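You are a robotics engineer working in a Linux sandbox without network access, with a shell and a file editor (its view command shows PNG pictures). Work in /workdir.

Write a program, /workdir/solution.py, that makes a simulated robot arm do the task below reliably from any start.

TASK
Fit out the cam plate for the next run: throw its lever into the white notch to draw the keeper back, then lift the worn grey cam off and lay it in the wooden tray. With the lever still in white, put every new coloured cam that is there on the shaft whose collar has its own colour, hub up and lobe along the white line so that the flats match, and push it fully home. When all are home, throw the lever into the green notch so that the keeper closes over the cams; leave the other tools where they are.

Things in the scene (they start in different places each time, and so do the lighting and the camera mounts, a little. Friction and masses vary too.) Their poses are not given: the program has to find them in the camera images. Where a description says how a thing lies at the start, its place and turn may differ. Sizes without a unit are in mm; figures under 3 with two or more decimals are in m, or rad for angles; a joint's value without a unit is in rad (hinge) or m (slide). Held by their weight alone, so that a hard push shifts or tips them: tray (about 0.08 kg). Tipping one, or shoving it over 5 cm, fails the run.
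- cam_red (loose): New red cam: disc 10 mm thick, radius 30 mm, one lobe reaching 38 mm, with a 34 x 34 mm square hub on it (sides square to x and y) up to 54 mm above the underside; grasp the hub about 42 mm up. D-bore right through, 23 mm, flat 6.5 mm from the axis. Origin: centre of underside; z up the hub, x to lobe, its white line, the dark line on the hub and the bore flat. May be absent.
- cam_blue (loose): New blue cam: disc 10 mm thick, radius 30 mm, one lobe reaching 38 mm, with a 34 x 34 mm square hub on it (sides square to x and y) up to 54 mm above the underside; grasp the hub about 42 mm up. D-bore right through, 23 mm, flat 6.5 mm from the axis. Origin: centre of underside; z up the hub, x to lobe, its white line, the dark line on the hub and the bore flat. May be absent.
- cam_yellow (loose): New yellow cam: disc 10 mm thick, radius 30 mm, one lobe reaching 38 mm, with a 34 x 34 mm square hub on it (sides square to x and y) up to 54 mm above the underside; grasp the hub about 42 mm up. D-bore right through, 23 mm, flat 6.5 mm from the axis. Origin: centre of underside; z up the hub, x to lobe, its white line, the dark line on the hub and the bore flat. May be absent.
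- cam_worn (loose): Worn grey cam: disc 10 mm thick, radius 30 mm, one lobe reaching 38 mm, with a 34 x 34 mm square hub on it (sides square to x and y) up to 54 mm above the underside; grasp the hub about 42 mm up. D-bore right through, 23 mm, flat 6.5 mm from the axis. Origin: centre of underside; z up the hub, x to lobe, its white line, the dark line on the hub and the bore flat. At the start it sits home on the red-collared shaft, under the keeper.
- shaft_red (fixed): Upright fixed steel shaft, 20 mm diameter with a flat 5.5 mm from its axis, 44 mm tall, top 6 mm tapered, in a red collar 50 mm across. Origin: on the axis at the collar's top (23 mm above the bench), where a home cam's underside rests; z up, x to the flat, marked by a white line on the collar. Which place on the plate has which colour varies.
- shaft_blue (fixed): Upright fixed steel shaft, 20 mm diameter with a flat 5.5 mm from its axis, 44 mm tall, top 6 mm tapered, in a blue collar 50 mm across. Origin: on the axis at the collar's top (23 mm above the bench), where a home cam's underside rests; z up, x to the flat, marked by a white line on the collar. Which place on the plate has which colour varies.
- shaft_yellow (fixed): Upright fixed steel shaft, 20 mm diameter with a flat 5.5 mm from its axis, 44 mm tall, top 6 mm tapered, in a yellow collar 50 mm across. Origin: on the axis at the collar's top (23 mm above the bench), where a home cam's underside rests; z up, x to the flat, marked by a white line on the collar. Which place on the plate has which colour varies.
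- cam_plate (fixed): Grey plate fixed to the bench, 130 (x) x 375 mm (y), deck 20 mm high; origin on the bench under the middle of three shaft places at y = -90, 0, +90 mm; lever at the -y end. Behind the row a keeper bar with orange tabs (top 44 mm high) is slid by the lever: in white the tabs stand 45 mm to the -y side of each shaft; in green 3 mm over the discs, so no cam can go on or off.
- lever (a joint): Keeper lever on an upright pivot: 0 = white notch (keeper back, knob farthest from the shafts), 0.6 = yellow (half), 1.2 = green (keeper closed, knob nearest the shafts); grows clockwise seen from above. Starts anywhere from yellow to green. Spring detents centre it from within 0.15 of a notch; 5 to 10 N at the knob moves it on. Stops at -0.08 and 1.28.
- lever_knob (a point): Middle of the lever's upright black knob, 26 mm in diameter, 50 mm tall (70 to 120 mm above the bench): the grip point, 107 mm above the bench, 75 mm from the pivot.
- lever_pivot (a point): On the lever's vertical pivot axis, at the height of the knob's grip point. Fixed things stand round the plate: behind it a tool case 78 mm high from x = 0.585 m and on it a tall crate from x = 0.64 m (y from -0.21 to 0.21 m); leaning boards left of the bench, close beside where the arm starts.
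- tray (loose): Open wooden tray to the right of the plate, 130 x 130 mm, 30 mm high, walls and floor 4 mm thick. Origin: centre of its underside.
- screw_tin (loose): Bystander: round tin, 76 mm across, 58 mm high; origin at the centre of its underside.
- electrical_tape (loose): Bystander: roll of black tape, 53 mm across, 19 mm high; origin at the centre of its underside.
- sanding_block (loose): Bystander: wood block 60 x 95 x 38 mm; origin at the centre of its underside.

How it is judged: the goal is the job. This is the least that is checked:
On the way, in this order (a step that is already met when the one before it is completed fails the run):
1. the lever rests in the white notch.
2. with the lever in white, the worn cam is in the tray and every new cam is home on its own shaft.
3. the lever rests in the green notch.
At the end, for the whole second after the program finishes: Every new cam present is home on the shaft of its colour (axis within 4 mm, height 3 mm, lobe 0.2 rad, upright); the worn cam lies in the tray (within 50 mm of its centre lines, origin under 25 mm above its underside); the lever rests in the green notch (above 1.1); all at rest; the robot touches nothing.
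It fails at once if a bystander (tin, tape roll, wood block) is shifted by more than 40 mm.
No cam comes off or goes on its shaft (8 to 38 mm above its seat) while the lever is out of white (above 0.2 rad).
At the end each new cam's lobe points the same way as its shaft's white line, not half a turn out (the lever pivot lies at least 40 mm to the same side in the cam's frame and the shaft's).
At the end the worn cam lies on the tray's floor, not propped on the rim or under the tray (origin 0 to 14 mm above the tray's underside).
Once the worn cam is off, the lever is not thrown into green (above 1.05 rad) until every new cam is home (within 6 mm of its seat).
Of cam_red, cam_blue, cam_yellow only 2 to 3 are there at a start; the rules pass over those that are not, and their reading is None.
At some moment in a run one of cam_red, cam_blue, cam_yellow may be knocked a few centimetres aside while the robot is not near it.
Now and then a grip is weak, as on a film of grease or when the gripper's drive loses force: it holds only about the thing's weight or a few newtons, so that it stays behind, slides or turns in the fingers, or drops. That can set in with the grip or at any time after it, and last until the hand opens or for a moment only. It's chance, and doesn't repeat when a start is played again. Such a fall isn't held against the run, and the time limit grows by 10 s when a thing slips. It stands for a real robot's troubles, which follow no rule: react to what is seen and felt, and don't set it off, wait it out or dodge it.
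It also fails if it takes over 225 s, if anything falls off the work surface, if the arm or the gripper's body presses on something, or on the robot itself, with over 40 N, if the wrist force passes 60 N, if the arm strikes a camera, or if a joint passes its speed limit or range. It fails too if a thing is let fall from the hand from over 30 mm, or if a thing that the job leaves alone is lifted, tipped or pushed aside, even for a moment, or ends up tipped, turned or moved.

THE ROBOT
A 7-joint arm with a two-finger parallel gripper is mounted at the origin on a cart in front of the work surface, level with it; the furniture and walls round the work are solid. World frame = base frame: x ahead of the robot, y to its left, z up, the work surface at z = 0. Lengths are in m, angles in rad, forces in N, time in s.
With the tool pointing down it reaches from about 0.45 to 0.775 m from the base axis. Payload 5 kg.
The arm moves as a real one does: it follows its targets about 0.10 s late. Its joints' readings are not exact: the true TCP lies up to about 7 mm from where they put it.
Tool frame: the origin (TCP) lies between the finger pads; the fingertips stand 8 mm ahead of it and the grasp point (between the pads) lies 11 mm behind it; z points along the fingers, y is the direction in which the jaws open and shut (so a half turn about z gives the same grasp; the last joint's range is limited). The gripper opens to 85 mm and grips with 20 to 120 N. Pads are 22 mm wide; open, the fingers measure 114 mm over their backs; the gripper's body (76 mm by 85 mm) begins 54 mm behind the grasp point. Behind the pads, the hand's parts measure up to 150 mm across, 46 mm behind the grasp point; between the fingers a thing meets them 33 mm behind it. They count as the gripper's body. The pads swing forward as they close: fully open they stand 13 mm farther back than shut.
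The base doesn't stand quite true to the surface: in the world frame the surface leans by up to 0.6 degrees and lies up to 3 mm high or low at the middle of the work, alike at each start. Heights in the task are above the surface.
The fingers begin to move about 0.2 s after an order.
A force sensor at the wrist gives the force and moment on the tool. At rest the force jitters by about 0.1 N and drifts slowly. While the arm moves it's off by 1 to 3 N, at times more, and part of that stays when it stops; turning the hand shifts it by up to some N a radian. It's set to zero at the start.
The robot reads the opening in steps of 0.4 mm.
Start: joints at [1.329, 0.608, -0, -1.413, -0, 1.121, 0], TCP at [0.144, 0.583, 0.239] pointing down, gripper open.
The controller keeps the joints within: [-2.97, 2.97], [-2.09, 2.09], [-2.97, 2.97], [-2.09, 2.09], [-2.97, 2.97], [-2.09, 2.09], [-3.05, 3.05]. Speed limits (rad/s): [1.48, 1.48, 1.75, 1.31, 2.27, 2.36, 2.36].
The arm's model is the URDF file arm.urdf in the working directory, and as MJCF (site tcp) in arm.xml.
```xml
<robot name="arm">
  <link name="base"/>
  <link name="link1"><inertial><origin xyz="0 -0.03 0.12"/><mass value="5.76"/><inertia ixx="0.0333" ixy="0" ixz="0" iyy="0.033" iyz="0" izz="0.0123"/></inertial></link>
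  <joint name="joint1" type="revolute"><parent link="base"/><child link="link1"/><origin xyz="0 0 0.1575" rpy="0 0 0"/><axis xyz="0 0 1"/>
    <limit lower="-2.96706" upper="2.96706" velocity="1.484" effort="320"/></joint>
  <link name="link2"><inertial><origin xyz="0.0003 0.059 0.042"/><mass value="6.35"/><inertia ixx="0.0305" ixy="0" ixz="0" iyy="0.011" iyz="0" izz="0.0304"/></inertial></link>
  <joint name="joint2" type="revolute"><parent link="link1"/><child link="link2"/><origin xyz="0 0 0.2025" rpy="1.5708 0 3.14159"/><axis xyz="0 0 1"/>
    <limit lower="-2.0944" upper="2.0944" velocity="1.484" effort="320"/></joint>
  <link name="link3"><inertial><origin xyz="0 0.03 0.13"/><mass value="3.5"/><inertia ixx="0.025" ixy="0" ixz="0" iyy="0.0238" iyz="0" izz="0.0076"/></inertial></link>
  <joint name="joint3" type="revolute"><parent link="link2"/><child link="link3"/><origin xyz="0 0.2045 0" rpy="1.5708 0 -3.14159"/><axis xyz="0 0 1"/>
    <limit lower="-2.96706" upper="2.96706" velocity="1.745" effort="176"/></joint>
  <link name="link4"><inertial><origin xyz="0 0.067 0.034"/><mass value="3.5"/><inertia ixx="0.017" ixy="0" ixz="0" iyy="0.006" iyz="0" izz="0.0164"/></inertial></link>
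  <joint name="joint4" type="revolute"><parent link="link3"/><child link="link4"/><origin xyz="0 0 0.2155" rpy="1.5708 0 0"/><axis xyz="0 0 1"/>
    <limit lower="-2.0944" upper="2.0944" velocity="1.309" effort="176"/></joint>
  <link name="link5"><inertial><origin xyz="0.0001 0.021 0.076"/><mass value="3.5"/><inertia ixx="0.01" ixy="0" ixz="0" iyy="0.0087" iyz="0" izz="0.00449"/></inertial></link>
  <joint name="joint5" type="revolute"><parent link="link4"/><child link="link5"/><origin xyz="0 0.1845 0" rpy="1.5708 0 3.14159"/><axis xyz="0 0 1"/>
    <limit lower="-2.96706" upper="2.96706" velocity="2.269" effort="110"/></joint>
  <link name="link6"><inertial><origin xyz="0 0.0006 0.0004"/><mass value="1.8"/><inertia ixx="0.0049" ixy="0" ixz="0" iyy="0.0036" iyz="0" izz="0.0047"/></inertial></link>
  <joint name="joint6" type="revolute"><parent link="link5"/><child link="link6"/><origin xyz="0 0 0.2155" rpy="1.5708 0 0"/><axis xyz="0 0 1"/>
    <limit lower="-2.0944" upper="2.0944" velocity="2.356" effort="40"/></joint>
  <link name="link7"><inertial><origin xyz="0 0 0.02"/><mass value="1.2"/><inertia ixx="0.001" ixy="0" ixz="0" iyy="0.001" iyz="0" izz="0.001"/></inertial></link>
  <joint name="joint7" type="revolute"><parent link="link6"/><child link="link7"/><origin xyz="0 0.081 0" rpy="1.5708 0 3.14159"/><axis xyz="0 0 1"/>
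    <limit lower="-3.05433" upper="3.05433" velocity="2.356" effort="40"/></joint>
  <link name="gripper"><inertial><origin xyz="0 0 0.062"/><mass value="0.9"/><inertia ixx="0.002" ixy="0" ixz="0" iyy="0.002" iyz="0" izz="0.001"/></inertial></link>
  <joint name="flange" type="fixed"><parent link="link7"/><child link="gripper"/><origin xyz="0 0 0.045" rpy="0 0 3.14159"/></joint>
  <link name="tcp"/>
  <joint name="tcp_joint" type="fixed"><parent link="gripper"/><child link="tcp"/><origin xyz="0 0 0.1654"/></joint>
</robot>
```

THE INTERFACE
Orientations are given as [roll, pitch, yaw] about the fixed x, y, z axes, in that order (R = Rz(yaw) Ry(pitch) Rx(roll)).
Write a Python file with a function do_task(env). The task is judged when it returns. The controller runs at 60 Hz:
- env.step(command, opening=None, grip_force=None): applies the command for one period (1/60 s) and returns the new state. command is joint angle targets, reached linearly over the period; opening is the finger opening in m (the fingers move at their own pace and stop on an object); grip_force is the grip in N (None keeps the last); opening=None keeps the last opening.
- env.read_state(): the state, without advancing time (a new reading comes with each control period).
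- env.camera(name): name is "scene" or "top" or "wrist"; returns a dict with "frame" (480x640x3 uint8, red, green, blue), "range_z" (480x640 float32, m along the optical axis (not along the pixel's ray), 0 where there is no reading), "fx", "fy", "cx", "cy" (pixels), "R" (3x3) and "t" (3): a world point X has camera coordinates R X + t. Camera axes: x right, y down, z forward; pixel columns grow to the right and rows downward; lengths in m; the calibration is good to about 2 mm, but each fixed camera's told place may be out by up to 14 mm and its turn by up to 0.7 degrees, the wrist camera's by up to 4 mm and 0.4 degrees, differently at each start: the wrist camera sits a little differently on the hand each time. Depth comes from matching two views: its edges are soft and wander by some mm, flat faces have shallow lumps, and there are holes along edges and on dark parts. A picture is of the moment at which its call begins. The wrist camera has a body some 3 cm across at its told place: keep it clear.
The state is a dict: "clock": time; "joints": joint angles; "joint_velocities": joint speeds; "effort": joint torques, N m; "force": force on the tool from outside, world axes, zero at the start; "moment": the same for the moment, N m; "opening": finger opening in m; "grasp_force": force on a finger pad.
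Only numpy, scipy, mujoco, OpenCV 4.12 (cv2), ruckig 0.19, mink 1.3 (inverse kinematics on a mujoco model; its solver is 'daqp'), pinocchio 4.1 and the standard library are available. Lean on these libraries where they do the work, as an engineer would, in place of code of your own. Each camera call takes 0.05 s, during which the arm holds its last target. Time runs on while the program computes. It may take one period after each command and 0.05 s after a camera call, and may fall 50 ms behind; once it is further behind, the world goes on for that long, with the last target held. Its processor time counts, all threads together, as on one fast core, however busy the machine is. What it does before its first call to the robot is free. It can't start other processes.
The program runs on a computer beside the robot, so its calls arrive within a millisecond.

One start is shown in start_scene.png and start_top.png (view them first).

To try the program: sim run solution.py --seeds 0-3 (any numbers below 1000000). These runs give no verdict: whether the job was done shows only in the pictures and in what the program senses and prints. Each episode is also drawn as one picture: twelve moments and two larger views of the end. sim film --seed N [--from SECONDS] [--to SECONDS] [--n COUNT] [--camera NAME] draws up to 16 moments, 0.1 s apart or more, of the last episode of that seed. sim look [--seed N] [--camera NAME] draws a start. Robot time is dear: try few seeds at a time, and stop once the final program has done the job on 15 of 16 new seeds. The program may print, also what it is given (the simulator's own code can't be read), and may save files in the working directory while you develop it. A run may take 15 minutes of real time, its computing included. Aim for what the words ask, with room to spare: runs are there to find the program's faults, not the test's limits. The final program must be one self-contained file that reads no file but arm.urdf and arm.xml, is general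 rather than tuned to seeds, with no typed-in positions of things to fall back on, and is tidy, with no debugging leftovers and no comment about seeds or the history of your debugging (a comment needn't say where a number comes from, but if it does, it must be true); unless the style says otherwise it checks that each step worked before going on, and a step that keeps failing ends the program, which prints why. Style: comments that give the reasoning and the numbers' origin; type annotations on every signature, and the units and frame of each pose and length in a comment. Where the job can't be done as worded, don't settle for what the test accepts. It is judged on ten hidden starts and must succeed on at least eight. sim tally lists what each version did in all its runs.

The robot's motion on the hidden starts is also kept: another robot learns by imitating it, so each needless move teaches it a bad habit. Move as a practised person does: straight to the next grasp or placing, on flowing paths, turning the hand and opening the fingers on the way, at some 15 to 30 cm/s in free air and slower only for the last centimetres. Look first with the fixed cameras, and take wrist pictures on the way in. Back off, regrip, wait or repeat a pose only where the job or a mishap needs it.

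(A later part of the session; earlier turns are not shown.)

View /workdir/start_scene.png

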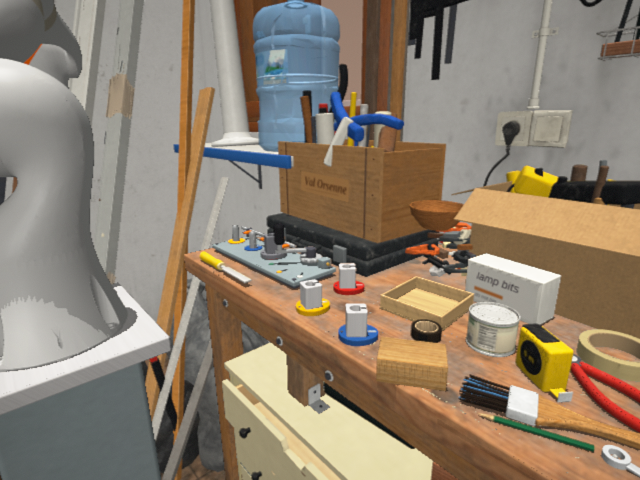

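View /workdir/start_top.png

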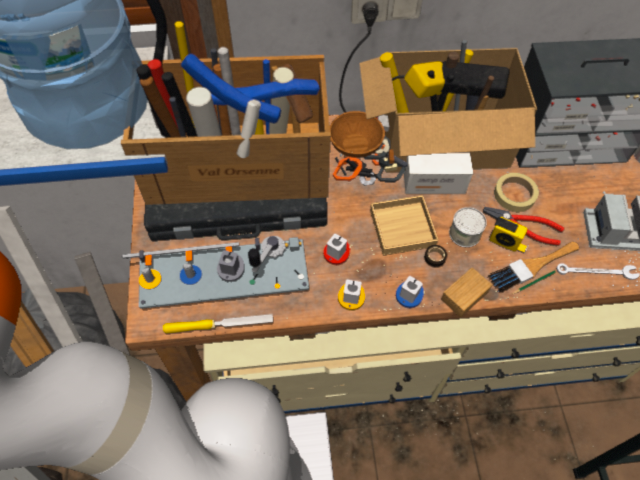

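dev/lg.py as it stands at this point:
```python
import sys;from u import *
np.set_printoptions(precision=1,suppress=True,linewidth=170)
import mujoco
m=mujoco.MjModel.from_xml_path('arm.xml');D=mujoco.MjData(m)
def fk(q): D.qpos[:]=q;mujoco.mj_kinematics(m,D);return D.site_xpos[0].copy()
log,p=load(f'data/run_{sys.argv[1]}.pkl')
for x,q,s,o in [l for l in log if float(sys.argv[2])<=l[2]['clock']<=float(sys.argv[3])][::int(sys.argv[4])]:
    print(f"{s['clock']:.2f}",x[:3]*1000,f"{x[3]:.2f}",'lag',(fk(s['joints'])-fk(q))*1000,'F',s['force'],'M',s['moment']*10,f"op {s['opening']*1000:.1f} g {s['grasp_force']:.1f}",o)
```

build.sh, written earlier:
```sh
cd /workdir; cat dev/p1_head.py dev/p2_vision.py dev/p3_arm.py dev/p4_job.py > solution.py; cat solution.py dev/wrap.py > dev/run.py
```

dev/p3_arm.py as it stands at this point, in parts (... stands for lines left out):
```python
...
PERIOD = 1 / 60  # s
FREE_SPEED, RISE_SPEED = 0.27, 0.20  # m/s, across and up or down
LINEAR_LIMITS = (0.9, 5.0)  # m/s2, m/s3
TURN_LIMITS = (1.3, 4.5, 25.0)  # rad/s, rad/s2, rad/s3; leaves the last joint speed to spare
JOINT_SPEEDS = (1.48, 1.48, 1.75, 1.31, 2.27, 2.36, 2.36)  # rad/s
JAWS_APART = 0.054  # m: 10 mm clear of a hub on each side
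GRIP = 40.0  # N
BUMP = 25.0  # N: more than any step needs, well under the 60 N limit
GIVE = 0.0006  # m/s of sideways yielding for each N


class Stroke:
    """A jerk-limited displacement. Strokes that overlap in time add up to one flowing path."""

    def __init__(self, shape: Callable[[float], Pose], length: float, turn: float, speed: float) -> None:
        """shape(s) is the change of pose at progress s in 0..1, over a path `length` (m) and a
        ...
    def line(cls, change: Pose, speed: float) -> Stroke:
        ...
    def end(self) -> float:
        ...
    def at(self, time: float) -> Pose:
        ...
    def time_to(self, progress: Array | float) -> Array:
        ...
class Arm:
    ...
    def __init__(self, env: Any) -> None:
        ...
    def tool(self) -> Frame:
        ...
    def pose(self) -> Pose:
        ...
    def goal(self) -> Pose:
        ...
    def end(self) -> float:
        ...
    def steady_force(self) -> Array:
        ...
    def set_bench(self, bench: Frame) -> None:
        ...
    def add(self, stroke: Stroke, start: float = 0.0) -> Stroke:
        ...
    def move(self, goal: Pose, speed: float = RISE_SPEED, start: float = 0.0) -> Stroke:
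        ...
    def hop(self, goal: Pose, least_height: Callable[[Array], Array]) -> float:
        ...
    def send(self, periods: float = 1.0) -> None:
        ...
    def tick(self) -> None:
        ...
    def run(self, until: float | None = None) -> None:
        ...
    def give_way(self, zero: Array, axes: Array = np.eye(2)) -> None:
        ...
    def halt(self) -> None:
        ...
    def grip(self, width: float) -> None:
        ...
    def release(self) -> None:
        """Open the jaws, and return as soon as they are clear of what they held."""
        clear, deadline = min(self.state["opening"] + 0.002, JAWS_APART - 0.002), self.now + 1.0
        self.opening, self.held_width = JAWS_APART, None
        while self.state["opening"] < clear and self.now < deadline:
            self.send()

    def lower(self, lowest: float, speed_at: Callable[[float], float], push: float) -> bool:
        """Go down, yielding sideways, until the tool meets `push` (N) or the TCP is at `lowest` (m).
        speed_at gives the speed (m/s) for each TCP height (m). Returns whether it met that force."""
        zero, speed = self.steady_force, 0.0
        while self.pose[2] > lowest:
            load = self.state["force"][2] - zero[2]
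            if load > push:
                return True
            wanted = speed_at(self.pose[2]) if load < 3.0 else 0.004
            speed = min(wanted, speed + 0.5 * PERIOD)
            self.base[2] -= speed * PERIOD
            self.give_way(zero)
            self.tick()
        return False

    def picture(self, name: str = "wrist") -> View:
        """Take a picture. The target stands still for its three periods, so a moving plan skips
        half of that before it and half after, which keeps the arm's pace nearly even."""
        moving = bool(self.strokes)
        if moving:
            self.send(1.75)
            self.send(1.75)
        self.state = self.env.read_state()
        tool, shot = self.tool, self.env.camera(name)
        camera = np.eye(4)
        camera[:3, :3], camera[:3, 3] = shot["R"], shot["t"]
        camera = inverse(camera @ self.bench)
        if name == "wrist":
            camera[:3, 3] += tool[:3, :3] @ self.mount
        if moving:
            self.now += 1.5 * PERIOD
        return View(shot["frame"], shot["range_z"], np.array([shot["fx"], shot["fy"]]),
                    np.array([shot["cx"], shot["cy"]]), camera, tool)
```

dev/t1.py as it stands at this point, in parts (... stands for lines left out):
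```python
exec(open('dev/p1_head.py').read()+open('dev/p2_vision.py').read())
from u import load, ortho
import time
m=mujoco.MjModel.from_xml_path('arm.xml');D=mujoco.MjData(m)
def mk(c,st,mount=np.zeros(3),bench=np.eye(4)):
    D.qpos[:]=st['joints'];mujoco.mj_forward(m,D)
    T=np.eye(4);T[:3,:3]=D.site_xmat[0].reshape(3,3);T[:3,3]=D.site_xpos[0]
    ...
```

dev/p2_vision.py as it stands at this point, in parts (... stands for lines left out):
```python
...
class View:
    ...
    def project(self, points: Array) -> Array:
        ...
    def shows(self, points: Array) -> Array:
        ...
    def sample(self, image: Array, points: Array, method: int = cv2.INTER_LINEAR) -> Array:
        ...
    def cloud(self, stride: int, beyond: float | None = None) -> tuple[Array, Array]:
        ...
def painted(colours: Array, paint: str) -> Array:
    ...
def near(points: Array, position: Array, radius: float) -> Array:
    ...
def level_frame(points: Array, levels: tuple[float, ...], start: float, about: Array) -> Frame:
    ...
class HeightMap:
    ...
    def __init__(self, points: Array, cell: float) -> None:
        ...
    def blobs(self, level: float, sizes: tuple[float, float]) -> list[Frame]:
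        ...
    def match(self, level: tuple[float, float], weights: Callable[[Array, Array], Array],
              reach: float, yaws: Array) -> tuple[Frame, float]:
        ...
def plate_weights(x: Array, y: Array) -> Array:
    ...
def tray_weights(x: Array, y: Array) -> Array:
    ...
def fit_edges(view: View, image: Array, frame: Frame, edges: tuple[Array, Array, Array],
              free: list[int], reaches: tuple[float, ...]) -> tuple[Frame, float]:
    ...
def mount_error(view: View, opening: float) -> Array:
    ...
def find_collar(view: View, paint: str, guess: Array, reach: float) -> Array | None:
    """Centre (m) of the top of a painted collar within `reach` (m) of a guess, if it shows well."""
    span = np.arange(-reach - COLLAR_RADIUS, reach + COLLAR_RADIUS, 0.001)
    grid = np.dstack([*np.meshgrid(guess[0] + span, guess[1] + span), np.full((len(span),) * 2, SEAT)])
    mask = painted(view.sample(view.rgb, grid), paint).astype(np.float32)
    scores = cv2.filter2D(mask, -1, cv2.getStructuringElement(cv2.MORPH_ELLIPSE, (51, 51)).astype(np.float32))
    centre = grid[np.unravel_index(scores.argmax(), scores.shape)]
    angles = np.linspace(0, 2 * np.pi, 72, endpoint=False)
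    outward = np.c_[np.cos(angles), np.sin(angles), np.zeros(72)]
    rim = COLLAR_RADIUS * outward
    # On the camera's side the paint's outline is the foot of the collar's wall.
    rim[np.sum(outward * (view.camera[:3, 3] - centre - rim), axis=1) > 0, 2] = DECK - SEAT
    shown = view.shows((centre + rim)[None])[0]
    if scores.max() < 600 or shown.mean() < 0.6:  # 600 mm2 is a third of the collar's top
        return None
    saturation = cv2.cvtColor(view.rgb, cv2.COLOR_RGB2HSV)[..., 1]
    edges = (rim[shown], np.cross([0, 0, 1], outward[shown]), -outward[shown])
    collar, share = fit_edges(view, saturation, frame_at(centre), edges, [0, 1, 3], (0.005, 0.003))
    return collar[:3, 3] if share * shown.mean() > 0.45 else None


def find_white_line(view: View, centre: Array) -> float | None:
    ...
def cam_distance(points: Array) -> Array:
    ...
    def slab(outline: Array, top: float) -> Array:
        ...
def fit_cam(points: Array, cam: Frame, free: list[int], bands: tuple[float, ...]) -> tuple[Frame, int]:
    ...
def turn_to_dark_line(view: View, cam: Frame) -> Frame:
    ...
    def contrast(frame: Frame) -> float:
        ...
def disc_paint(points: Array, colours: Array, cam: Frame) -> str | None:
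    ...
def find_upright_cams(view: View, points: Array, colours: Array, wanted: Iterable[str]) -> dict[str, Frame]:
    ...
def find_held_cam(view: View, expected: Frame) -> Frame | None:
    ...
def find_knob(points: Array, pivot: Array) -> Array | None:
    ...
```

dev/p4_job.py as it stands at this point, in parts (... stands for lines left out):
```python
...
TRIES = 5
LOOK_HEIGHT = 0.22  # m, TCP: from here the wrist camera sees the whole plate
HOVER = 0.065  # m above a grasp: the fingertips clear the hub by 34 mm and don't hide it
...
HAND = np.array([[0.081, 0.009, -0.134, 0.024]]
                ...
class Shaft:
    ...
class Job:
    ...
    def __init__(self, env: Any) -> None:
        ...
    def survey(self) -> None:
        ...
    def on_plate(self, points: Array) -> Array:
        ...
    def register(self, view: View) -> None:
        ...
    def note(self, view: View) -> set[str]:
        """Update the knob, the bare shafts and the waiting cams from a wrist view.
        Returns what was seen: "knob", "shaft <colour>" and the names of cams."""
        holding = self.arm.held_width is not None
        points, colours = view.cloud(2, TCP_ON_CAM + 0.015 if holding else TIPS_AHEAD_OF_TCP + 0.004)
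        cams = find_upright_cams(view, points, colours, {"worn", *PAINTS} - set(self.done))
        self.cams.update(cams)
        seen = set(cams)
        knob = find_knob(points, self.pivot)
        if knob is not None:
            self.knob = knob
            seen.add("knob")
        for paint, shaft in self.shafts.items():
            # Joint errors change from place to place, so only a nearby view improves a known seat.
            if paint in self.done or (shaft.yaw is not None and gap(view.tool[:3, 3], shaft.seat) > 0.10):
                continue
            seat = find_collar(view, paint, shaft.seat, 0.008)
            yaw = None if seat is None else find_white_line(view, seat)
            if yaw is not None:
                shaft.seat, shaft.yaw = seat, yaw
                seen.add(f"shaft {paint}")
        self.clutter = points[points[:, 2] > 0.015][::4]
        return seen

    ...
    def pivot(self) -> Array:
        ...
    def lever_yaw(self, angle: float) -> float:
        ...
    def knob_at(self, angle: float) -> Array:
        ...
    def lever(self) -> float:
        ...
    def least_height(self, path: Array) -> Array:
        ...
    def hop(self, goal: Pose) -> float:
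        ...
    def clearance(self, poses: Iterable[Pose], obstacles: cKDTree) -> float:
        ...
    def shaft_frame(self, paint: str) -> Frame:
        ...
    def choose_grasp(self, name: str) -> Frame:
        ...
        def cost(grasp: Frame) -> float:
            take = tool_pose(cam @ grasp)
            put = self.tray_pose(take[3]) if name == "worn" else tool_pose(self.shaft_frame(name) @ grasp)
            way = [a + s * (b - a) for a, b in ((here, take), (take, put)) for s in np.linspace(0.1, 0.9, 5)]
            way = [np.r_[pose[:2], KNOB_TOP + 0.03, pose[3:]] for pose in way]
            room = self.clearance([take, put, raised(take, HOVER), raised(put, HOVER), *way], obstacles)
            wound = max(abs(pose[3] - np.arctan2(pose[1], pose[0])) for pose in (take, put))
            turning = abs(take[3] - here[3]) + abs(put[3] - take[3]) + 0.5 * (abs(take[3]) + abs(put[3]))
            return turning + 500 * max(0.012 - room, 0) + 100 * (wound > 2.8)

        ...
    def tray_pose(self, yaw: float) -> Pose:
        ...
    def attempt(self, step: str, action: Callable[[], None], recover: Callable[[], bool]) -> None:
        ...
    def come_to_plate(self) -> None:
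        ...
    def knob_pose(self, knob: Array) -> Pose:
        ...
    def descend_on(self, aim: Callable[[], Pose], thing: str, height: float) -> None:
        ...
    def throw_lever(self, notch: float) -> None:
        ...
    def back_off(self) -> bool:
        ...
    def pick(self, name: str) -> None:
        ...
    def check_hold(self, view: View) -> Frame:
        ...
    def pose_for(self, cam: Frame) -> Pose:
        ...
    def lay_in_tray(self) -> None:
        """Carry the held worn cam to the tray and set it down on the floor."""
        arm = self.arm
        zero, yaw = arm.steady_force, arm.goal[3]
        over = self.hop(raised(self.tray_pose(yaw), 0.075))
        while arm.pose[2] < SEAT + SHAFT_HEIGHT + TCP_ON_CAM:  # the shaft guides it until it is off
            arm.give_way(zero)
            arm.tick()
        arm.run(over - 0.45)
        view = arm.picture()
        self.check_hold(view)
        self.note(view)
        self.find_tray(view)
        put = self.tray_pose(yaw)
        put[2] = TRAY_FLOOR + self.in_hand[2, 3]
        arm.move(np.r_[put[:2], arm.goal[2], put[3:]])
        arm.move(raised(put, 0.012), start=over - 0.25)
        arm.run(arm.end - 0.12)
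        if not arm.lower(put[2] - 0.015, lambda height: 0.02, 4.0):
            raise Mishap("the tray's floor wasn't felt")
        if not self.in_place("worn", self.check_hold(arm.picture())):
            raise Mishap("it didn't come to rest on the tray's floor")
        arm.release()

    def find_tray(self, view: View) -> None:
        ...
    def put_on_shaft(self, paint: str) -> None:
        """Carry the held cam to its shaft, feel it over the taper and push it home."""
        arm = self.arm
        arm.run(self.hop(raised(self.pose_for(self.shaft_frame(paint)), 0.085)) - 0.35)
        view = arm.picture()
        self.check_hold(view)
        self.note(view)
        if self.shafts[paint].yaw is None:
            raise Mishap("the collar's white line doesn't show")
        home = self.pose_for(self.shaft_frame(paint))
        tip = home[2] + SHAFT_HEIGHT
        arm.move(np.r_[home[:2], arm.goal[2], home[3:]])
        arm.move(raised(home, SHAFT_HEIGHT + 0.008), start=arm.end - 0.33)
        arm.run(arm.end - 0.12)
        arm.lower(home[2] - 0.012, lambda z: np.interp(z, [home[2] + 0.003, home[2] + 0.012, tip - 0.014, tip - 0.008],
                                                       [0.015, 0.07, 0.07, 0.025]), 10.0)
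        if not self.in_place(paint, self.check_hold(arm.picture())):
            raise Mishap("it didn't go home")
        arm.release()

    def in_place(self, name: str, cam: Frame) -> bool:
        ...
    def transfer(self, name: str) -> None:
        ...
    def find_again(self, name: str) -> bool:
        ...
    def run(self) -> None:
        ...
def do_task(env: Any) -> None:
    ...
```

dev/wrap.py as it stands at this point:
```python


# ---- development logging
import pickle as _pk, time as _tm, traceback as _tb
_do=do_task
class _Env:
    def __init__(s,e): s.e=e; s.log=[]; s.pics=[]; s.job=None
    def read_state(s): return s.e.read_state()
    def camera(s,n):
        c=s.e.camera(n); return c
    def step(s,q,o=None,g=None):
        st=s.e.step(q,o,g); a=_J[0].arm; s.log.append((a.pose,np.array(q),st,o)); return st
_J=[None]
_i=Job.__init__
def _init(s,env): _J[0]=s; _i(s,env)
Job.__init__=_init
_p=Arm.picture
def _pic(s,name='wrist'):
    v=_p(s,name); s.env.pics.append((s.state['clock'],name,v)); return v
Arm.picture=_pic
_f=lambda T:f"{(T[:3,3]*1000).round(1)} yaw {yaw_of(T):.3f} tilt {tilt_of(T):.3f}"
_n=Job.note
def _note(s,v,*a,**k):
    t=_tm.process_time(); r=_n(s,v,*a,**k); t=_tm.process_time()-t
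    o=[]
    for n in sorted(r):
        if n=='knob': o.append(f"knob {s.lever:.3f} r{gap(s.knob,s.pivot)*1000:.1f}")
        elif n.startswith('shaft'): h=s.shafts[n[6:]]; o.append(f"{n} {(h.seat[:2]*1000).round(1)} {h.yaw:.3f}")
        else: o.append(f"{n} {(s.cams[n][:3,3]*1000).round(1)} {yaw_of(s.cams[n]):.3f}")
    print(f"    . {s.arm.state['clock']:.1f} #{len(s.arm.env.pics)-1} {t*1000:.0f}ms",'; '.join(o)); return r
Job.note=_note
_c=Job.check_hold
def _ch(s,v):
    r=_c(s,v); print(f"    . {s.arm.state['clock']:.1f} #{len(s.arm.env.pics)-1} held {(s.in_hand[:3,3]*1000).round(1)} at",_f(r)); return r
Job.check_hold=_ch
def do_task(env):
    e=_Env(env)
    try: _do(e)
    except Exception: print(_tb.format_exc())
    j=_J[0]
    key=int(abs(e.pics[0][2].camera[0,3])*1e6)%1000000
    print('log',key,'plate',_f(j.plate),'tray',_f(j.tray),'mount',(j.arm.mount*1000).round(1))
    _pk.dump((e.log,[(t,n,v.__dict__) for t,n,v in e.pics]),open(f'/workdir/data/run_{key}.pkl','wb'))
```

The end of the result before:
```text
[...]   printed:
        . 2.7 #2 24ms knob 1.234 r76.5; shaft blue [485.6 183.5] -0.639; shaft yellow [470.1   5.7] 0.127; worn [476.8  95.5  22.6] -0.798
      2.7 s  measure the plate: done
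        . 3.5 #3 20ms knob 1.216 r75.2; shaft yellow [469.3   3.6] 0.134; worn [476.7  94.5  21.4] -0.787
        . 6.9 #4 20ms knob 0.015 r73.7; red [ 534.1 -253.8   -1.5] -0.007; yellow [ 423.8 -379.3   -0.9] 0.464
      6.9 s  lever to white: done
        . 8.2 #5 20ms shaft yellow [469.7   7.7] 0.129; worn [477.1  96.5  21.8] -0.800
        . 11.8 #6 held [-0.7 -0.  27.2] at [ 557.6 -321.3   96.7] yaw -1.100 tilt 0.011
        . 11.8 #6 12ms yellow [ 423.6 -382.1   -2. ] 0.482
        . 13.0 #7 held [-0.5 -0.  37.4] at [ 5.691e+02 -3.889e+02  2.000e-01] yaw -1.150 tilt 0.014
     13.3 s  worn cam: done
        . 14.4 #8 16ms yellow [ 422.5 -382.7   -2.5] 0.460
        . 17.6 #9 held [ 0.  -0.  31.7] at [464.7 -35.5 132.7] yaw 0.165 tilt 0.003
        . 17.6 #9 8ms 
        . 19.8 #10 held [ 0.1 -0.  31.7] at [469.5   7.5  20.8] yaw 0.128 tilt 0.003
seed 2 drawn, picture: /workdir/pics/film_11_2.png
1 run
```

```bash
cd /workdir; ls -la data; python dev/lg.py 174955 9.0 13.3 4 | cut -c1-120;  python dev/lg.py 174955 18.2 20 2
```

View /workdir/pics/film_11_2.png

```text
total 110336
drwxr-xr-x 2 agent agent     4096 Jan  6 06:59 .
drwxr-xr-x 5 agent agent     4096 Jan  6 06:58 ..
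-rw-r--r-- 1 agent agent 30780002 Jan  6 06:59 run_174955.pkl
-rw-r--r-- 1 agent agent  6452859 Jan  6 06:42 s0.pkl
-rw-r--r-- 1 agent agent  6452859 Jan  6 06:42 s1.pkl
-rw-r--r-- 1 agent agent  6452859 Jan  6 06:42 s2.pkl
-rw-r--r-- 1 agent agent  6452859 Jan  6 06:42 s3.pkl
-rw-r--r-- 1 agent agent  6452859 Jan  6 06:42 s4.pkl
-rw-r--r-- 1 agent agent  6452859 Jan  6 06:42 s5.pkl
-rw-r--r-- 1 agent agent  6452859 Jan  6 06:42 s6.pkl
-rw-r--r-- 1 agent agent  6452859 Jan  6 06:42 s7.pkl
-rw-r--r-- 1 agent agent 30548893 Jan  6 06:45 scout2.pkl
9.00 [477.2  96.7  53. ] -0.79 lag [-0.2  0.   3.9] F [-1.  -0.2 -1.2] M [0.1 0.  0. ] op 54.1 g 0.0 0.0
9.07 [477.2  96.7  52.8] -0.79 lag [-0.2 -0.   1.2] F [-0.2 -0.4 -1. ] M [-0. -0. -0.] op 54.1 g 0.0 0.0
9.13 [477.2  96.7  52.8] -0.79 lag [-0.1  0.   0.3] F [-0.3 -0.4 -0.6] M [ 0.1  0.1 -0. ] op 54.1 g 0.0 0.0
9.20 [477.2  96.7  52.8] -0.79 lag [-0.  0.  0.] F [-0.3 -0.3 -0.3] M [0.1 0.  0. ] op 52.5 g 0.0 0.0
9.27 [477.2  96.7  52.8] -0.79 lag [-0. -0. -0.] F [-0.3 -0.4 -0.2] M [ 0.1 -0.   0. ] op 43.1 g 0.0 0.0
9.33 [477.2  96.7  52.8] -0.79 lag [-0.  0.  0.] F [-2.5  2.8 35.3] M [9.9 0.8 0.1] op 33.6 g 32.8 0.0
9.40 [477.2  96.7  52.8] -0.79 lag [0.1 0.  0.1] F [-0.7 -0.1  5.8] M [ 0.9 -0.1  0. ] op 33.6 g 39.9 0.054
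9.47 [477.2  96.7  52.8] -0.79 lag [0.1 0.1 0.1] F [-0.6 -0.1  5.2] M [1.1 0.  0. ] op 33.6 g 39.9 0.054
9.53 [477.2  96.7  52.8] -0.79 lag [0.1 0.  0.1] F [-0.5 -0.2  5.3] M [1.1 0.  0.1] op 33.6 g 39.9 0.054
9.60 [477.2  96.7  52.8] -0.79 lag [ 0. -0.  0.] F [-0.3 -0.3  0.1] M [0.1 0.1 0. ] op 42.0 g 0.0 0.054
9.67 [477.2  96.7  53.3] -0.79 lag [ 0.   0.  -0.5] F [-0.3  0.   0.1] M [ 0.1  0.  -0.1] op 51.8 g 0.0 0.054
9.73 [477.2  96.7  55.6] -0.79 lag [-0.  -0.  -2.4] F [-0.2 -0.4 -0.7] M [0. 0. 0.] op 54.1 g 0.0 0.054
9.80 [477.2  96.7  61.2] -0.79 lag [-0.1 -0.1 -6.3] F [-0.3 -0.6 -1.5] M [ 0.1 -0.1 -0.1] op 54.1 g 0.0 0.054
9.87 [477.2  96.7  70.6] -0.79 lag [ -0.1  -0.1 -11.2] F [-0.4 -0.1 -2.1] M [ 0.1 -0.   0.1] op 54.1 g 0.0 0.054
9.93 [477.2  96.7  82.7] -0.79 lag [ -0.1  -0.2 -15.3] F [-0.3 -1.  -1.8] M [ 0.   0.  -0.1] op 54.1 g 0.0 0.054
10.00 [477.2  96.7  95.9] -0.79 lag [  0.1  -0.2 -17.7] F [-1.1  0.2  0.1] M [0.1 0.1 0. ] op 54.1 g 0.0 0.054
10.07 [477.2  96.7 109.2] -0.79 lag [  0.2  -0.2 -18.5] F [-0.3 -0.7  0.9] M [ 0.1  0.  -0. ] op 54.1 g 0.0 0.054
10.13 [477.2  96.7 122.5] -0.79 lag [  0.2  -0.3 -18.7] F [-0.1 -1.1 -0. ] M [0.1 0.  0.1] op 54.1 g 0.0 0.054
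10.20 [477.2  96.7 135.4] -0.79 lag [  0.2  -0.2 -18.3] F [-0.8 -1.   0.2] M [-0.   0.1 -0. ] op 54.1 g 0.0 0.054
10.27 [477.2  96.7 146.5] -0.79 lag [  0.3  -0.2 -16.4] F [ 0.2 -1.   0.7] M [-0.   0.1 -0. ] op 54.1 g 0.0 0.054
10.33 [477.2  96.7 154.4] -0.79 lag [  0.3  -0.1 -12.6] F [ 0.1 -0.5  0.8] M [-0.1 -0.  -0. ] op 54.1 g 0.0 0.054
10.40 [477.2  96.7 158.5] -0.79 lag [ 0.3 -0.1 -7.7] F [-0.7 -0.2  1.4] M [ 0. -0. -0.] op 54.1 g 0.0 0.054
10.47 [477.2  96.7 159.9] -0.79 lag [ 0.3 -0.  -3.5] F [-0.8 -0.2  1.1] M [ 0.  -0.1 -0. ] op 54.1 g 0.0 0.054
10.53 [477.2  96.7 160. ] -0.79 lag [ 0.2 -0.  -1. ] F [-0.3 -0.1  0.6] M [-0.  0. -0.] op 54.1 g 0.0 0.054
10.70 [477.2  96.8 158.7] -0.80 lag [ 0.  -0.   1.2] F [ 0.3  0.2 -0.2] M [-0.   0.   0.1] op 54.1 g 0.0 0.054
10.77 [477.2  96.9 154.9] -0.80 lag [-0.  -0.1  4.2] F [ 0.  -0.3  1. ] M [-0.   0.   0.1] op 54.1 g 0.0 0.054
10.83 [477.3  96.9 148.1] -0.80 lag [0.  0.1 7.9] F [-0.5 -0.9  1.4] M [0.1 0.  0. ] op 54.1 g 0.0 0.054
10.90 [477.3  96.9 139.8] -0.80 lag [ 0.   0.1 10.6] F [ 0.  -0.4  2. ] M [0.  0.1 0.1] op 54.1 g 0.0 0.054
10.97 [477.3  96.9 131.1] -0.80 lag [ 0.1  0.1 11.9] F [-0.3  0.4  0.5] M [-0.1  0.1 -0. ] op 54.1 g 0.0 0.054
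11.03 [477.3  96.9 122.2] -0.80 lag [-0.   0.2 12.3] F [-0.4 -0.1  0.2] M [ 0.1  0.  -0.1] op 54.1 g 0.0 0.054
11.10 [477.3  96.9 113. ] -0.80 lag [-0.   0.2 12.7] F [-1.3 -0.1  0.1] M [-0.1 -0.   0. ] op 54.1 g 0.0 0.054
11.17 [477.3  96.9 103.1] -0.80 lag [-0.   0.2 13.5] F [-0.8  0.2  0.4] M [ 0.  -0.1 -0. ] op 54.1 g 0.0 0.054
11.23 [477.3  96.9  92.2] -0.80 lag [-0.   0.2 14.8] F [-0.4 -0.3  0.4] M [ 0.  0. -0.] op 54.1 g 0.0 0.054
11.30 [477.3  96.9  80.7] -0.80 lag [ 0.   0.2 15.8] F [-0.6 -0.2  0.7] M [ 0.  0. -0.] op 54.1 g 0.0 0.054
11.37 [477.3  96.9  69.8] -0.80 lag [-0.   0.3 15.5] F [-0.6 -1.1 -0.4] M [-0.  -0.  -0.1] op 54.1 g 0.0 0.054
11.43 [477.3  96.9  61. ] -0.80 lag [-0.1  0.2 13.3] F [ 0.3  0.4 -0.5] M [-0.  0. -0.] op 54.1 g 0.0 0.054
11.50 [477.3  96.9  55.6] -0.80 lag [-0.1  0.1  9.2] F [-0.5 -0.1 -1.7] M [ 0.1  0.1 -0. ] op 54.1 g 0.0 0.054
11.57 [477.3  96.9  53.5] -0.80 lag [-0.2  0.   4.7] F [-0.2 -0.2 -1.9] M [ 0. -0. -0.] op 54.1 g 0.0 0.054
11.63 [477.3  96.9  53.1] -0.80 lag [-0.2 -0.   1.7] F [-0.3  0.1 -1.5] M [0. 0. 0.] op 54.1 g 0.0 0.0
11.70 [477.3  96.9  53.1] -0.80 lag [-0.1 -0.   0.4] F [-0.2 -0.4 -0.4] M [ 0.1 -0.   0.1] op 54.1 g 0.0 0.0
11.77 [477.3  96.9  53.1] -0.80 lag [-0.1 -0.   0.1] F [ 0.  -0.2  0.1] M [0.  0.1 0. ] op 54.1 g 0.0 0.0
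11.83 [477.3  96.9  53.1] -0.80 lag [-0.  0. -0.] F [ 0.2 -0.4  0.2] M [0.1 0.  0. ] op 45.7 g 0.0 0.0
11.90 [477.3  96.9  53.1] -0.80 lag [-0.  0.  0.] F [ 0.1 -0.4  0.2] M [-0.   0.1  0.1] op 35.9 g 0.0 0.0
11.97 [477.3  96.9  53.1] -0.80 lag [0.1 0.  0.1] F [-0.6 -0.3  6.4] M [0.7 0.1 0. ] op 33.3 g 40.1 0.054
12.03 [477.3  96.9  53.1] -0.80 lag [0.1 0.  0.1] F [-0.4 -0.4  6.5] M [0.6 0.5 0.1] op 33.3 g 40.0 0.054
12.10 [477.3  96.9  53.1] -0.80 lag [0.1 0.  0.1] F [-0.4 -0.3  6.4] M [0.7 0.6 0.1] op 33.3 g 40.0 0.054
12.17 [477.3  96.9  53.1] -0.80 lag [0.1 0.  0.1] F [-0.1  0.  -0. ] M [ 0.   0.2 -0. ] op 39.3 g 0.0 0.054
12.23 [477.3  96.9  53.3] -0.80 lag [ 0.  -0.  -0.2] F [ 0.1 -0.3  0.4] M [0.1 0.1 0. ] op 49.1 g 0.0 0.054
12.30 [477.3  96.9  55.1] -0.80 lag [ 0.  -0.  -1.7] F [ 0.1 -0.2 -0.1] M [ 0. -0. -0.] op 54.1 g 0.0 0.054
12.37 [477.3  96.9  59.8] -0.80 lag [-0.  -0.1 -5.2] F [-0.3  0.2 -1. ] M [-0.   0.1  0. ] op 54.1 g 0.0 0.054
12.43 [477.3  96.9  68.3] -0.80 lag [ -0.1  -0.1 -10. ] F [-0.3 -0.1 -1.7] M [ 0.1 -0.  -0. ] op 54.1 g 0.0 0.054
12.50 [477.3  96.9  79.8] -0.80 lag [ -0.1  -0.2 -14.5] F [ 0.4 -1.4 -1.8] M [ 0.1  0.1 -0. ] op 54.1 g 0.0 0.054
12.57 [477.3  96.9  92.9] -0.80 lag [  0.   -0.2 -17.3] F [ 0.1 -0.3 -1.7] M [ 0.1 -0.   0. ] op 54.1 g 0.0 0.054
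12.63 [477.3  96.9 106.2] -0.80 lag [  0.1  -0.2 -18.4] F [-0.4 -1.2  0.2] M [0.1 0.  0. ] op 54.1 g 0.0 0.054
12.70 [477.3  96.9 119.5] -0.80 lag [  0.2  -0.2 -18.7] F [-0.1 -1.   0.5] M [0.1 0.  0. ] op 54.1 g 0.0 0.054
12.77 [477.3  96.9 132.6] -0.80 lag [  0.3  -0.2 -18.5] F [0.4 0.1 0.4] M [ 0.1  0.  -0. ] op 54.1 g 0.0 0.054
12.83 [477.3  96.9 144.3] -0.80 lag [  0.3  -0.2 -17. ] F [0.  0.7 1.2] M [-0.  0.  0.] op 54.1 g 0.0 0.054
12.90 [477.3  96.9 153. ] -0.80 lag [  0.3  -0.2 -13.6] F [-0.7  0.3  1. ] M [0.1 0.  0.1] op 54.1 g 0.0 0.054
12.97 [477.3  96.9 157.8] -0.80 lag [ 0.3 -0.1 -8.8] F [-0.1 -0.5  1.5] M [0. 0. 0.] op 54.1 g 0.0 0.054
13.03 [477.3  96.9 159.7] -0.80 lag [ 0.3  0.  -4.3] F [-0.2  0.1  1.1] M [ 0.1 -0.1  0. ] op 54.1 g 0.0 0.054
13.10 [477.3  96.9 160. ] -0.80 lag [ 0.2  0.  -1.4] F [ 0.1 -0.1  1.1] M [0.1 0.1 0. ] op 54.1 g 0.0 0.054
13.22 [477.3  96.9 159.9] -0.80 lag [ 0.1 -0.   0. ] F [-0.5 -0.3 -0. ] M [ 0.1  0.1 -0. ] op 54.1 g 0.0 0.054
18.20 [477.4  97.  159.7] -0.78 lag [ 0.3  0.  -4.3] F [ 0.1 -0.6  1.8] M [ 0.   0.1 -0.1] op 54.1 g 0.0 0.054
18.23 [477.4  97.  160. ] -0.78 lag [ 0.2 -0.  -2.6] F [ 0.3 -0.2  1.3] M [-0.1  0.   0. ] op 54.1 g 0.0 0.054
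18.27 [477.4  97.  160. ] -0.78 lag [ 0.2 -0.  -1.4] F [-0.1  0.1  1. ] M [ 0.1  0.1 -0. ] op 54.1 g 0.0 0.054
18.35 [477.4  97.  160. ] -0.78 lag [ 0.1  0.  -0.2] F [-0.1 -0.1  0.2] M [ 0.   0.  -0.1] op 54.1 g 0.0 0.054
18.38 [477.4  97.  159.8] -0.78 lag [0.1 0.  0.1] F [-0.1 -0.1  0.2] M [-0.  0. -0.] op 54.1 g 0.0 0.054
18.47 [477.4  97.  158. ] -0.77 lag [-0.  -0.   1.7] F [-0.3  0.2  0.2] M [-0.1  0.  -0. ] op 54.1 g 0.0 0.054
18.50 [477.4  97.  156.1] -0.77 lag [-0.   0.1  3.2] F [-0.2  0.6  1. ] M [-0.   0.  -0.1] op 54.1 g 0.0 0.054
18.53 [477.3  96.8 153.4] -0.77 lag [0.1 0.3 5.1] F [-0.1  0.3  0.4] M [ 0.1 -0.   0.1] op 54.1 g 0.0 0.054
18.57 [477.2  96.7 150. ] -0.77 lag [0.2 0.3 7. ] F [-0.1  0.6  0.8] M [-0. -0.  0.] op 54.1 g 0.0 0.054
18.60 [477.2  96.7 146.2] -0.77 lag [0.2 0.3 8.8] F [-0.2 -0.2  0.9] M [ 0.1  0.  -0.1] op 54.1 g 0.0 0.054
18.63 [477.2  96.7 142. ] -0.77 lag [ 0.1  0.3 10.1] F [-0.1 -0.1  0.7] M [0. 0. 0.] op 54.1 g 0.0 0.054
18.67 [477.2  96.7 137.7] -0.77 lag [ 0.1  0.2 11.1] F [ 0.4 -0.9  0.8] M [0.  0.1 0.1] op 54.1 g 0.0 0.054
18.70 [477.2  96.7 133.3] -0.77 lag [ 0.1  0.2 11.7] F [-0.3 -0.5  1.1] M [-0.1 -0.  -0.1] op 54.1 g 0.0 0.054
18.73 [477.2  96.7 128.9] -0.77 lag [ 0.   0.2 12. ] F [0.4 0.5 0.2] M [-0.1  0.  -0.1] op 54.1 g 0.0 0.054
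18.77 [477.2  96.7 124.4] -0.77 lag [-0.   0.2 12.2] F [0.5 0.4 0.5] M [-0.  0. -0.] op 54.1 g 0.0 0.054
18.80 [477.2  96.7 119.9] -0.77 lag [-0.   0.2 12.4] F [0.2 0.4 0.5] M [ 0.  0. -0.] op 54.1 g 0.0 0.054
18.83 [477.2  96.7 115.4] -0.77 lag [ 0.   0.2 12.6] F [ 0.6  0.2 -0.1] M [ 0.  0. -0.] op 54.1 g 0.0 0.054
18.87 [477.2  96.7 110.7] -0.77 lag [-0.   0.2 12.8] F [ 0.5 -0.3 -0.4] M [0.  0.1 0. ] op 54.1 g 0.0 0.054
18.90 [477.2  96.7 105.7] -0.77 lag [-0.   0.2 13.3] F [-0.1 -0.1 -0.2] M [ 0.1  0.  -0. ] op 54.1 g 0.0 0.054
18.93 [477.2  96.7 100.5] -0.77 lag [-0.1  0.2 13.8] F [-0.1  0.   0.5] M [0.  0.1 0.1] op 54.1 g 0.0 0.054
18.97 [477.2  96.7  95. ] -0.77 lag [-0.   0.2 14.5] F [-0.1  0.5 -0.3] M [ 0. -0. -0.] op 54.1 g 0.0 0.054
19.00 [477.2  96.7  89.4] -0.77 lag [-0.   0.2 15.1] F [ 0.1  0.3 -0.7] M [ 0.   0.  -0.1] op 54.1 g 0.0 0.054
19.03 [477.2  96.7  83.6] -0.77 lag [-0.   0.2 15.6] F [-0.7  0.1 -0.3] M [0.  0.1 0. ] op 54.1 g 0.0 0.054
19.07 [477.2  96.7  77.8] -0.77 lag [ 0.   0.2 15.9] F [-1.1 -0.4 -0.3] M [0. 0. 0.] op 54.1 g 0.0 0.054
19.10 [477.2  96.7  72.4] -0.77 lag [-0.   0.2 15.7] F [ 0.2 -0.5 -0.1] M [ 0.1  0.  -0.1] op 54.1 g 0.0 0.054
19.13 [477.2  96.7  67.3] -0.77 lag [ 0.   0.2 15.1] F [ 0.6 -0.8 -0.4] M [0. 0. 0.] op 54.1 g 0.0 0.054
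19.17 [477.2  96.7  62.9] -0.77 lag [-0.   0.2 14. ] F [-0.5  0.1 -0.3] M [ 0. -0. -0.] op 54.1 g 0.0 0.054
19.20 [477.2  96.7  59.3] -0.77 lag [-0.1  0.2 12.4] F [-0.9 -0.8 -0.8] M [ 0. -0. -0.] op 54.1 g 0.0 0.054
19.23 [477.2  96.7  56.7] -0.77 lag [-0.1  0.1 10.3] F [-0.2 -0.8 -1.3] M [ 0.1 -0.  -0. ] op 54.1 g 0.0 0.054
19.27 [477.2  96.7  54.9] -0.77 lag [-0.2  0.1  8. ] F [-0.3 -1.  -1.4] M [0.1 0.1 0.1] op 54.1 g 0.0 0.054
19.30 [477.2  96.7  53.9] -0.77 lag [-0.2  0.   5.7] F [-0.  -0.2 -1.5] M [ 0.   0.  -0.1] op 54.1 g 0.0 0.054
19.33 [477.2  96.7  53.4] -0.77 lag [-0.2  0.   3.9] F [-0.4 -0.4 -1.5] M [0.1 0.  0. ] op 54.1 g 0.0 0.0
19.37 [477.2  96.7  53.2] -0.77 lag [-0.2 -0.   2.3] F [-0.2 -0.2 -1.4] M [ 0. -0. -0.] op 54.1 g 0.0 0.0
19.40 [477.2  96.7  53.2] -0.77 lag [-0.2 -0.   1.2] F [-0.4 -0.4 -1. ] M [0.1 0.1 0. ] op 54.1 g 0.0 0.0
19.43 [477.2  96.7  53.2] -0.77 lag [-0.2 -0.   0.6] F [-0.2 -0.  -1. ] M [ 0. -0. -0.] op 54.1 g 0.0 0.0
19.47 [477.2  96.7  53.2] -0.77 lag [-0.1 -0.   0.3] F [ 0.1 -0.  -0.3] M [-0.   0.1  0. ] op 54.1 g 0.0 0.0
19.50 [477.2  96.7  53.2] -0.77 lag [-0.1 -0.   0.1] F [ 0.1 -0.1 -0.5] M [ 0.  0. -0.] op 54.1 g 0.0 0.0
19.53 [477.2  96.7  53.2] -0.77 lag [-0. -0.  0.] F [ 0.  -0.1 -0.4] M [0.  0.  0.1] op 52.5 g 0.0 0.0
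19.57 [477.2  96.7  53.2] -0.77 lag [-0.  0.  0.] F [-0.3  0.  -0.4] M [-0. -0. -0.] op 48.0 g 0.0 0.0
19.60 [477.2  96.7  53.2] -0.77 lag [-0. -0. -0.] F [-0.3 -0.  -0.2] M [0.1 0.  0. ] op 43.1 g 0.0 0.0
19.63 [477.2  96.7  53.2] -0.77 lag [-0.  0.  0.] F [-0.2 -0.1 -0.2] M [-0.  0. -0.] op 38.2 g 0.0 0.0
19.67 [477.2  96.7  53.2] -0.77 lag [-0.  0. -0.] F [-6.  -2.6 35.3] M [-0.3  6.4 -0.8] op 33.6 g 35.4 0.0
```

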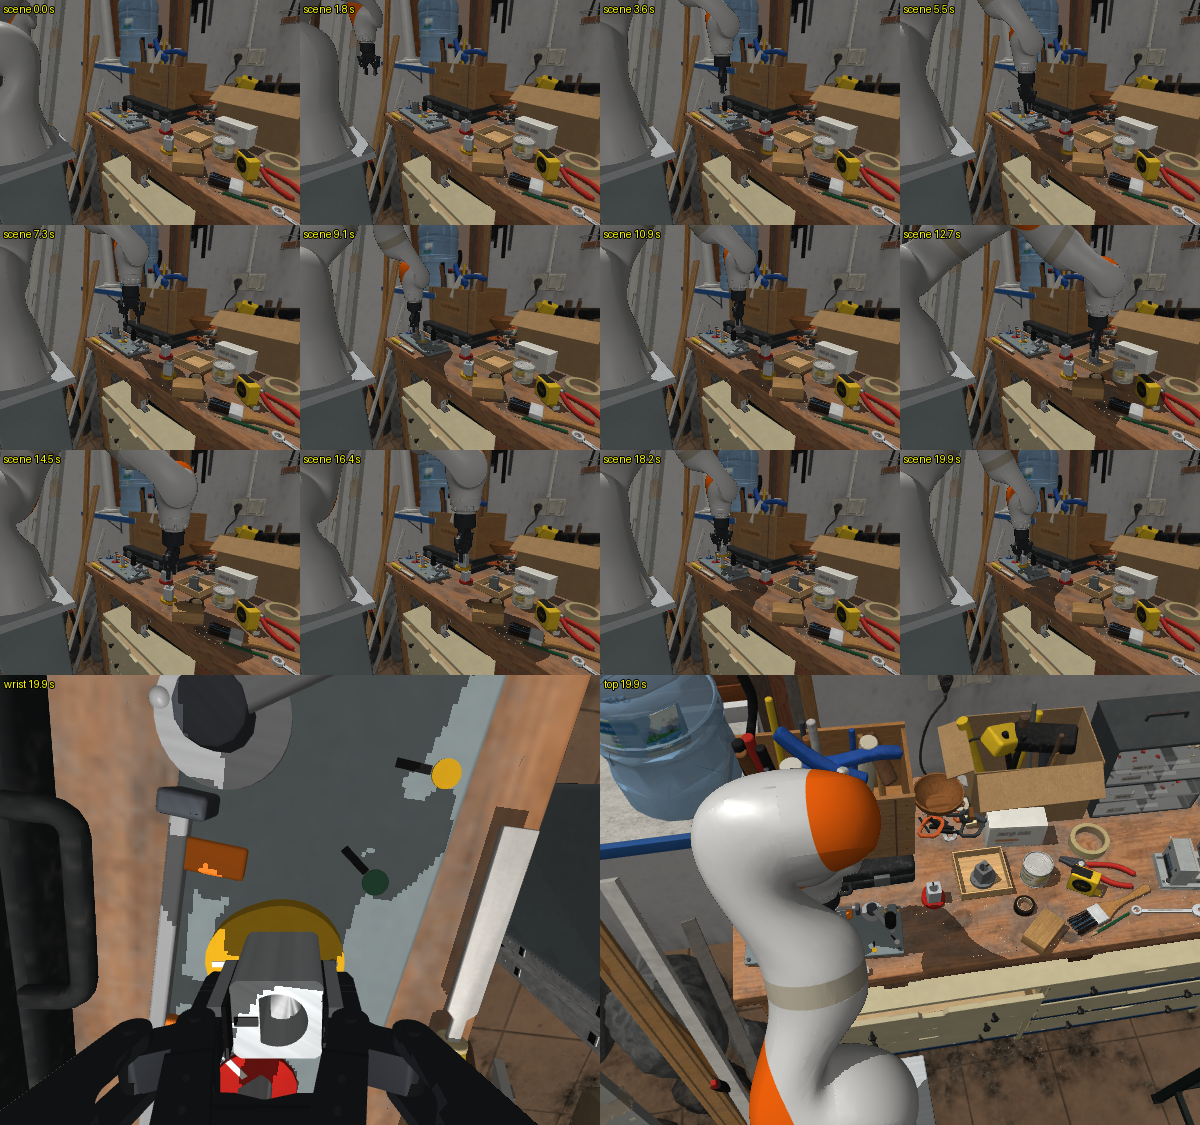

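```bash
cd /workdir; python - <<'E'
s=open('dev/p3_arm.py').read()
a=s.index("    def lower(");b=s.index("    def picture(")
s=s[:a]+'''    def lower(self, lowest: float, speed_at: Callable[[float], float], push: float) -> bool:
        """Go down, yielding sideways, until the tool meets `push` (N) or the TCP is at `lowest` (m).
        speed_at gives the speed (m/s) for each TCP height (m). Returns whether it met that force."""
        zero, speed, touching, firm = self.steady_force, 0.0, False, 0
        deadline = self.now + 6.0
        while self.pose[2] > lowest and self.now < deadline:
            load = self.state["force"][2] - zero[2]
            if load > 3.5 and not touching:
                # The contact is stiff and the target runs ahead of the arm: take that lead back.
                self.base, self.strokes = self.pose, []
                self.base[2] += 1.3 * max(self.tool[2, 3] - self.base[2], 0.0)
            touching = load > (1.5 if touching else 3.5)
            firm = firm + 1 if load > push else 0
            if firm == 4:
                return True
            wanted = PRESS_RATE * (1.5 * push - load) if touching else speed_at(self.pose[2])
            speed = min(wanted, max(speed, 0.0) + (0.5 if speed > 0.02 else 0.08) * PERIOD)
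            self.base[2] -= speed * PERIOD
            self.give_way(zero)
            self.tick()
        return False

'''+s[b:]
s=s.replace("GIVE = 0.0006  # m/s of sideways yielding for each N\n","GIVE = 0.0004  # m/s of sideways yielding for each N\nPRESS_RATE = 0.00015  # m/s of advance for each N short of a wanted push\n")
open('dev/p3_arm.py','w').write(s)
s=open('dev/p2_vision.py').read()
s=s.replace("np.full((len(span),) * 2, SEAT)","np.full((len(span),) * 2, guess[2])").replace('within `reach` (m) of a guess, if it shows well."""','within `reach` (m) of a guess at the right height,\n    if it shows well."""')
s=s.replace("shown.mean() < 0.6:","shown.mean() < 0.5:").replace("share * shown.mean() > 0.45","share * shown.mean() > 0.4")
open('dev/p2_vision.py','w').write(s)
s=open('dev/p4_job.py').read()
s=s.replace('''            seat = find_collar(view, paint, shaft.seat, 0.008)
''','''            deck = points[near(points, shaft.seat, 0.055) & ~near(points, shaft.seat, 0.03), 2]
            deck = deck[np.abs(deck - DECK) < 0.007]
            if len(deck) < 100:
                continue
            seat = find_collar(view, paint, np.r_[shaft.seat[:2], np.median(deck) + SEAT - DECK], 0.008)
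''')
s=s.replace("+ 0.5 * (abs(take[3]) + abs(put[3]))\n","+ 0.5 * (abs(take[3]) + abs(put[3]))\n            turning += 2.0 * max(-put[3] - 0.3, 0) * (name != \"worn\")  # a trailing camera can't see the shaft\n")
s=s.replace('''[home[2] + 0.003, home[2] + 0.012, tip - 0.014, tip - 0.008],
                                                       [0.015, 0.07, 0.07, 0.025]), 10.0)''','''[home[2] + 0.002, home[2] + 0.012, tip - 0.012, tip - 0.007],
                                                       [0.008, 0.07, 0.07, 0.018]), 6.0)''')
s=s.replace("SHAFT_HEIGHT + 0.008), start","SHAFT_HEIGHT + 0.005), start").replace("raised(put, 0.012)","raised(put, 0.007)").replace("lambda height: 0.02, 4.0","lambda height: 0.012, 3.0")
open('dev/p4_job.py','w').write(s)
s=open('dev/wrap.py').read()
s=s.replace("except Exception:","except BaseException:").replace("(h.seat[:2]*1000)","(h.seat*1000)")
s=s.replace("st=s.e.step(q,o,g); a=_J[0].arm; s.log.append((a.pose,np.array(q),st,o)); return st","""st=s.e.step(q,o,g); a=_J[0].arm; s.log.append((a.pose,np.array(q),st,o))
        if np.linalg.norm(st['force'])>38: print('F',round(st['clock'],2),st['force'].round(1),(a.pose[:3]*1000).round(1))
        return st""")
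s="\nnp.set_printoptions(suppress=True)\n"+s
open('dev/wrap.py','w').write(s)
E
sh dev/build.sh; sim run dev/run.py --seeds 2-2
```

```text
seed 2: ran (38.89 s, 0.17 s of it while the program computed)
  peaks (forces smoothed over 0.04 s; joint_speed as a share of its limit): {'wrist_N': 25.53, 'joint_speed': 0.77}
  printed:
        . 2.7 #2 27ms knob 1.229 r76.8; shaft blue [485.6 183.6  22.8] -0.638; shaft yellow [470.    5.6  22.9] 0.127; worn [476.9  95.6  22.6] -0.826
      2.7 s  measure the plate: done
        . 3.5 #3 20ms knob 1.206 r75.4; shaft yellow [469.1   3.9  21.7] 0.137; worn [476.8  94.8  21.3] -2.351
        . 6.8 #4 20ms knob 0.015 r73.4; red [ 534.4 -253.8   -1.6] -0.027; yellow [ 423.5 -379.3   -0.9] 0.462
      6.8 s  lever to white: done
        . 8.2 #5 20ms shaft yellow [469.3   7.7  21.9] 0.124; worn [476.6  96.4  21.7] -0.802
    F 9.16 [-9.2 -4.7 36.7] [476.6  96.4  52.7]
        . 11.8 #6 held [-0.6  0.  31.5] at [ 557.6 -321.4   92.4] yaw -1.100 tilt 0.003
        . 11.8 #6 8ms yellow [ 423.7 -382.1   -2. ] 0.470
        . 13.7 #7 held [-0.5  0.  31.6] at [ 569.2 -389.3    0.2] yaw -1.150 tilt 0.002
     13.9 s  worn cam: done
        . 15.8 #8 12ms yellow [ 422.5 -382.5   -2.6] 0.479
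        . 18.9 #9 held [ 0.5  0.  31.6] at [464.9 -35.3 132.8] yaw 0.164 tilt 0.002
        . 18.9 #9 8ms shaft red [477.4  95.2  21.5] -0.787
        . 21.5 #10 held [ 0.4  0.  31.5] at [469.3   7.7  20.9] yaw 0.124 tilt 0.001
     21.8 s  yellow cam: done
        . 23.5 #11 12ms red [ 534.3 -254.7   -2.8] -0.022
     25.0 s  red cam: it slipped out of the fingers
        . 26.2 #12 16ms knob -0.019 r75.0; red [ 534.5 -255.5   -2.5] -0.036
        . 26.4 #13 12ms knob -0.001 r76.3; red [ 534.1 -255.6   -2.5] -0.014
        . 29.6 #14 held [ 1.5  0.  32.2] at [485.8  51.2 105.3] yaw -0.687 tilt 0.002
        . 29.6 #14 12ms shaft red [477.4  97.4  22. ] -0.791
        . 32.1 #15 held [ 1.5  0.  32.1] at [477.5  97.4  21.3] yaw -0.791 tilt 0.002
     32.4 s  red cam: done
        . 33.9 #16 8ms knob 0.011 r72.6
        . 37.2 #17 8ms knob 1.203 r75.1
     37.2 s  lever to green: done
    log 174955 plate [477.8  94.6   0. ] yaw -0.087 tilt 0.000 tray [ 581.3 -389.8    0. ] yaw 0.000 tilt 0.000 mount [ 3.1 -0.4 -0.3]
seed 2 drawn, picture: /workdir/pics/film_12_2.png
1 run
```

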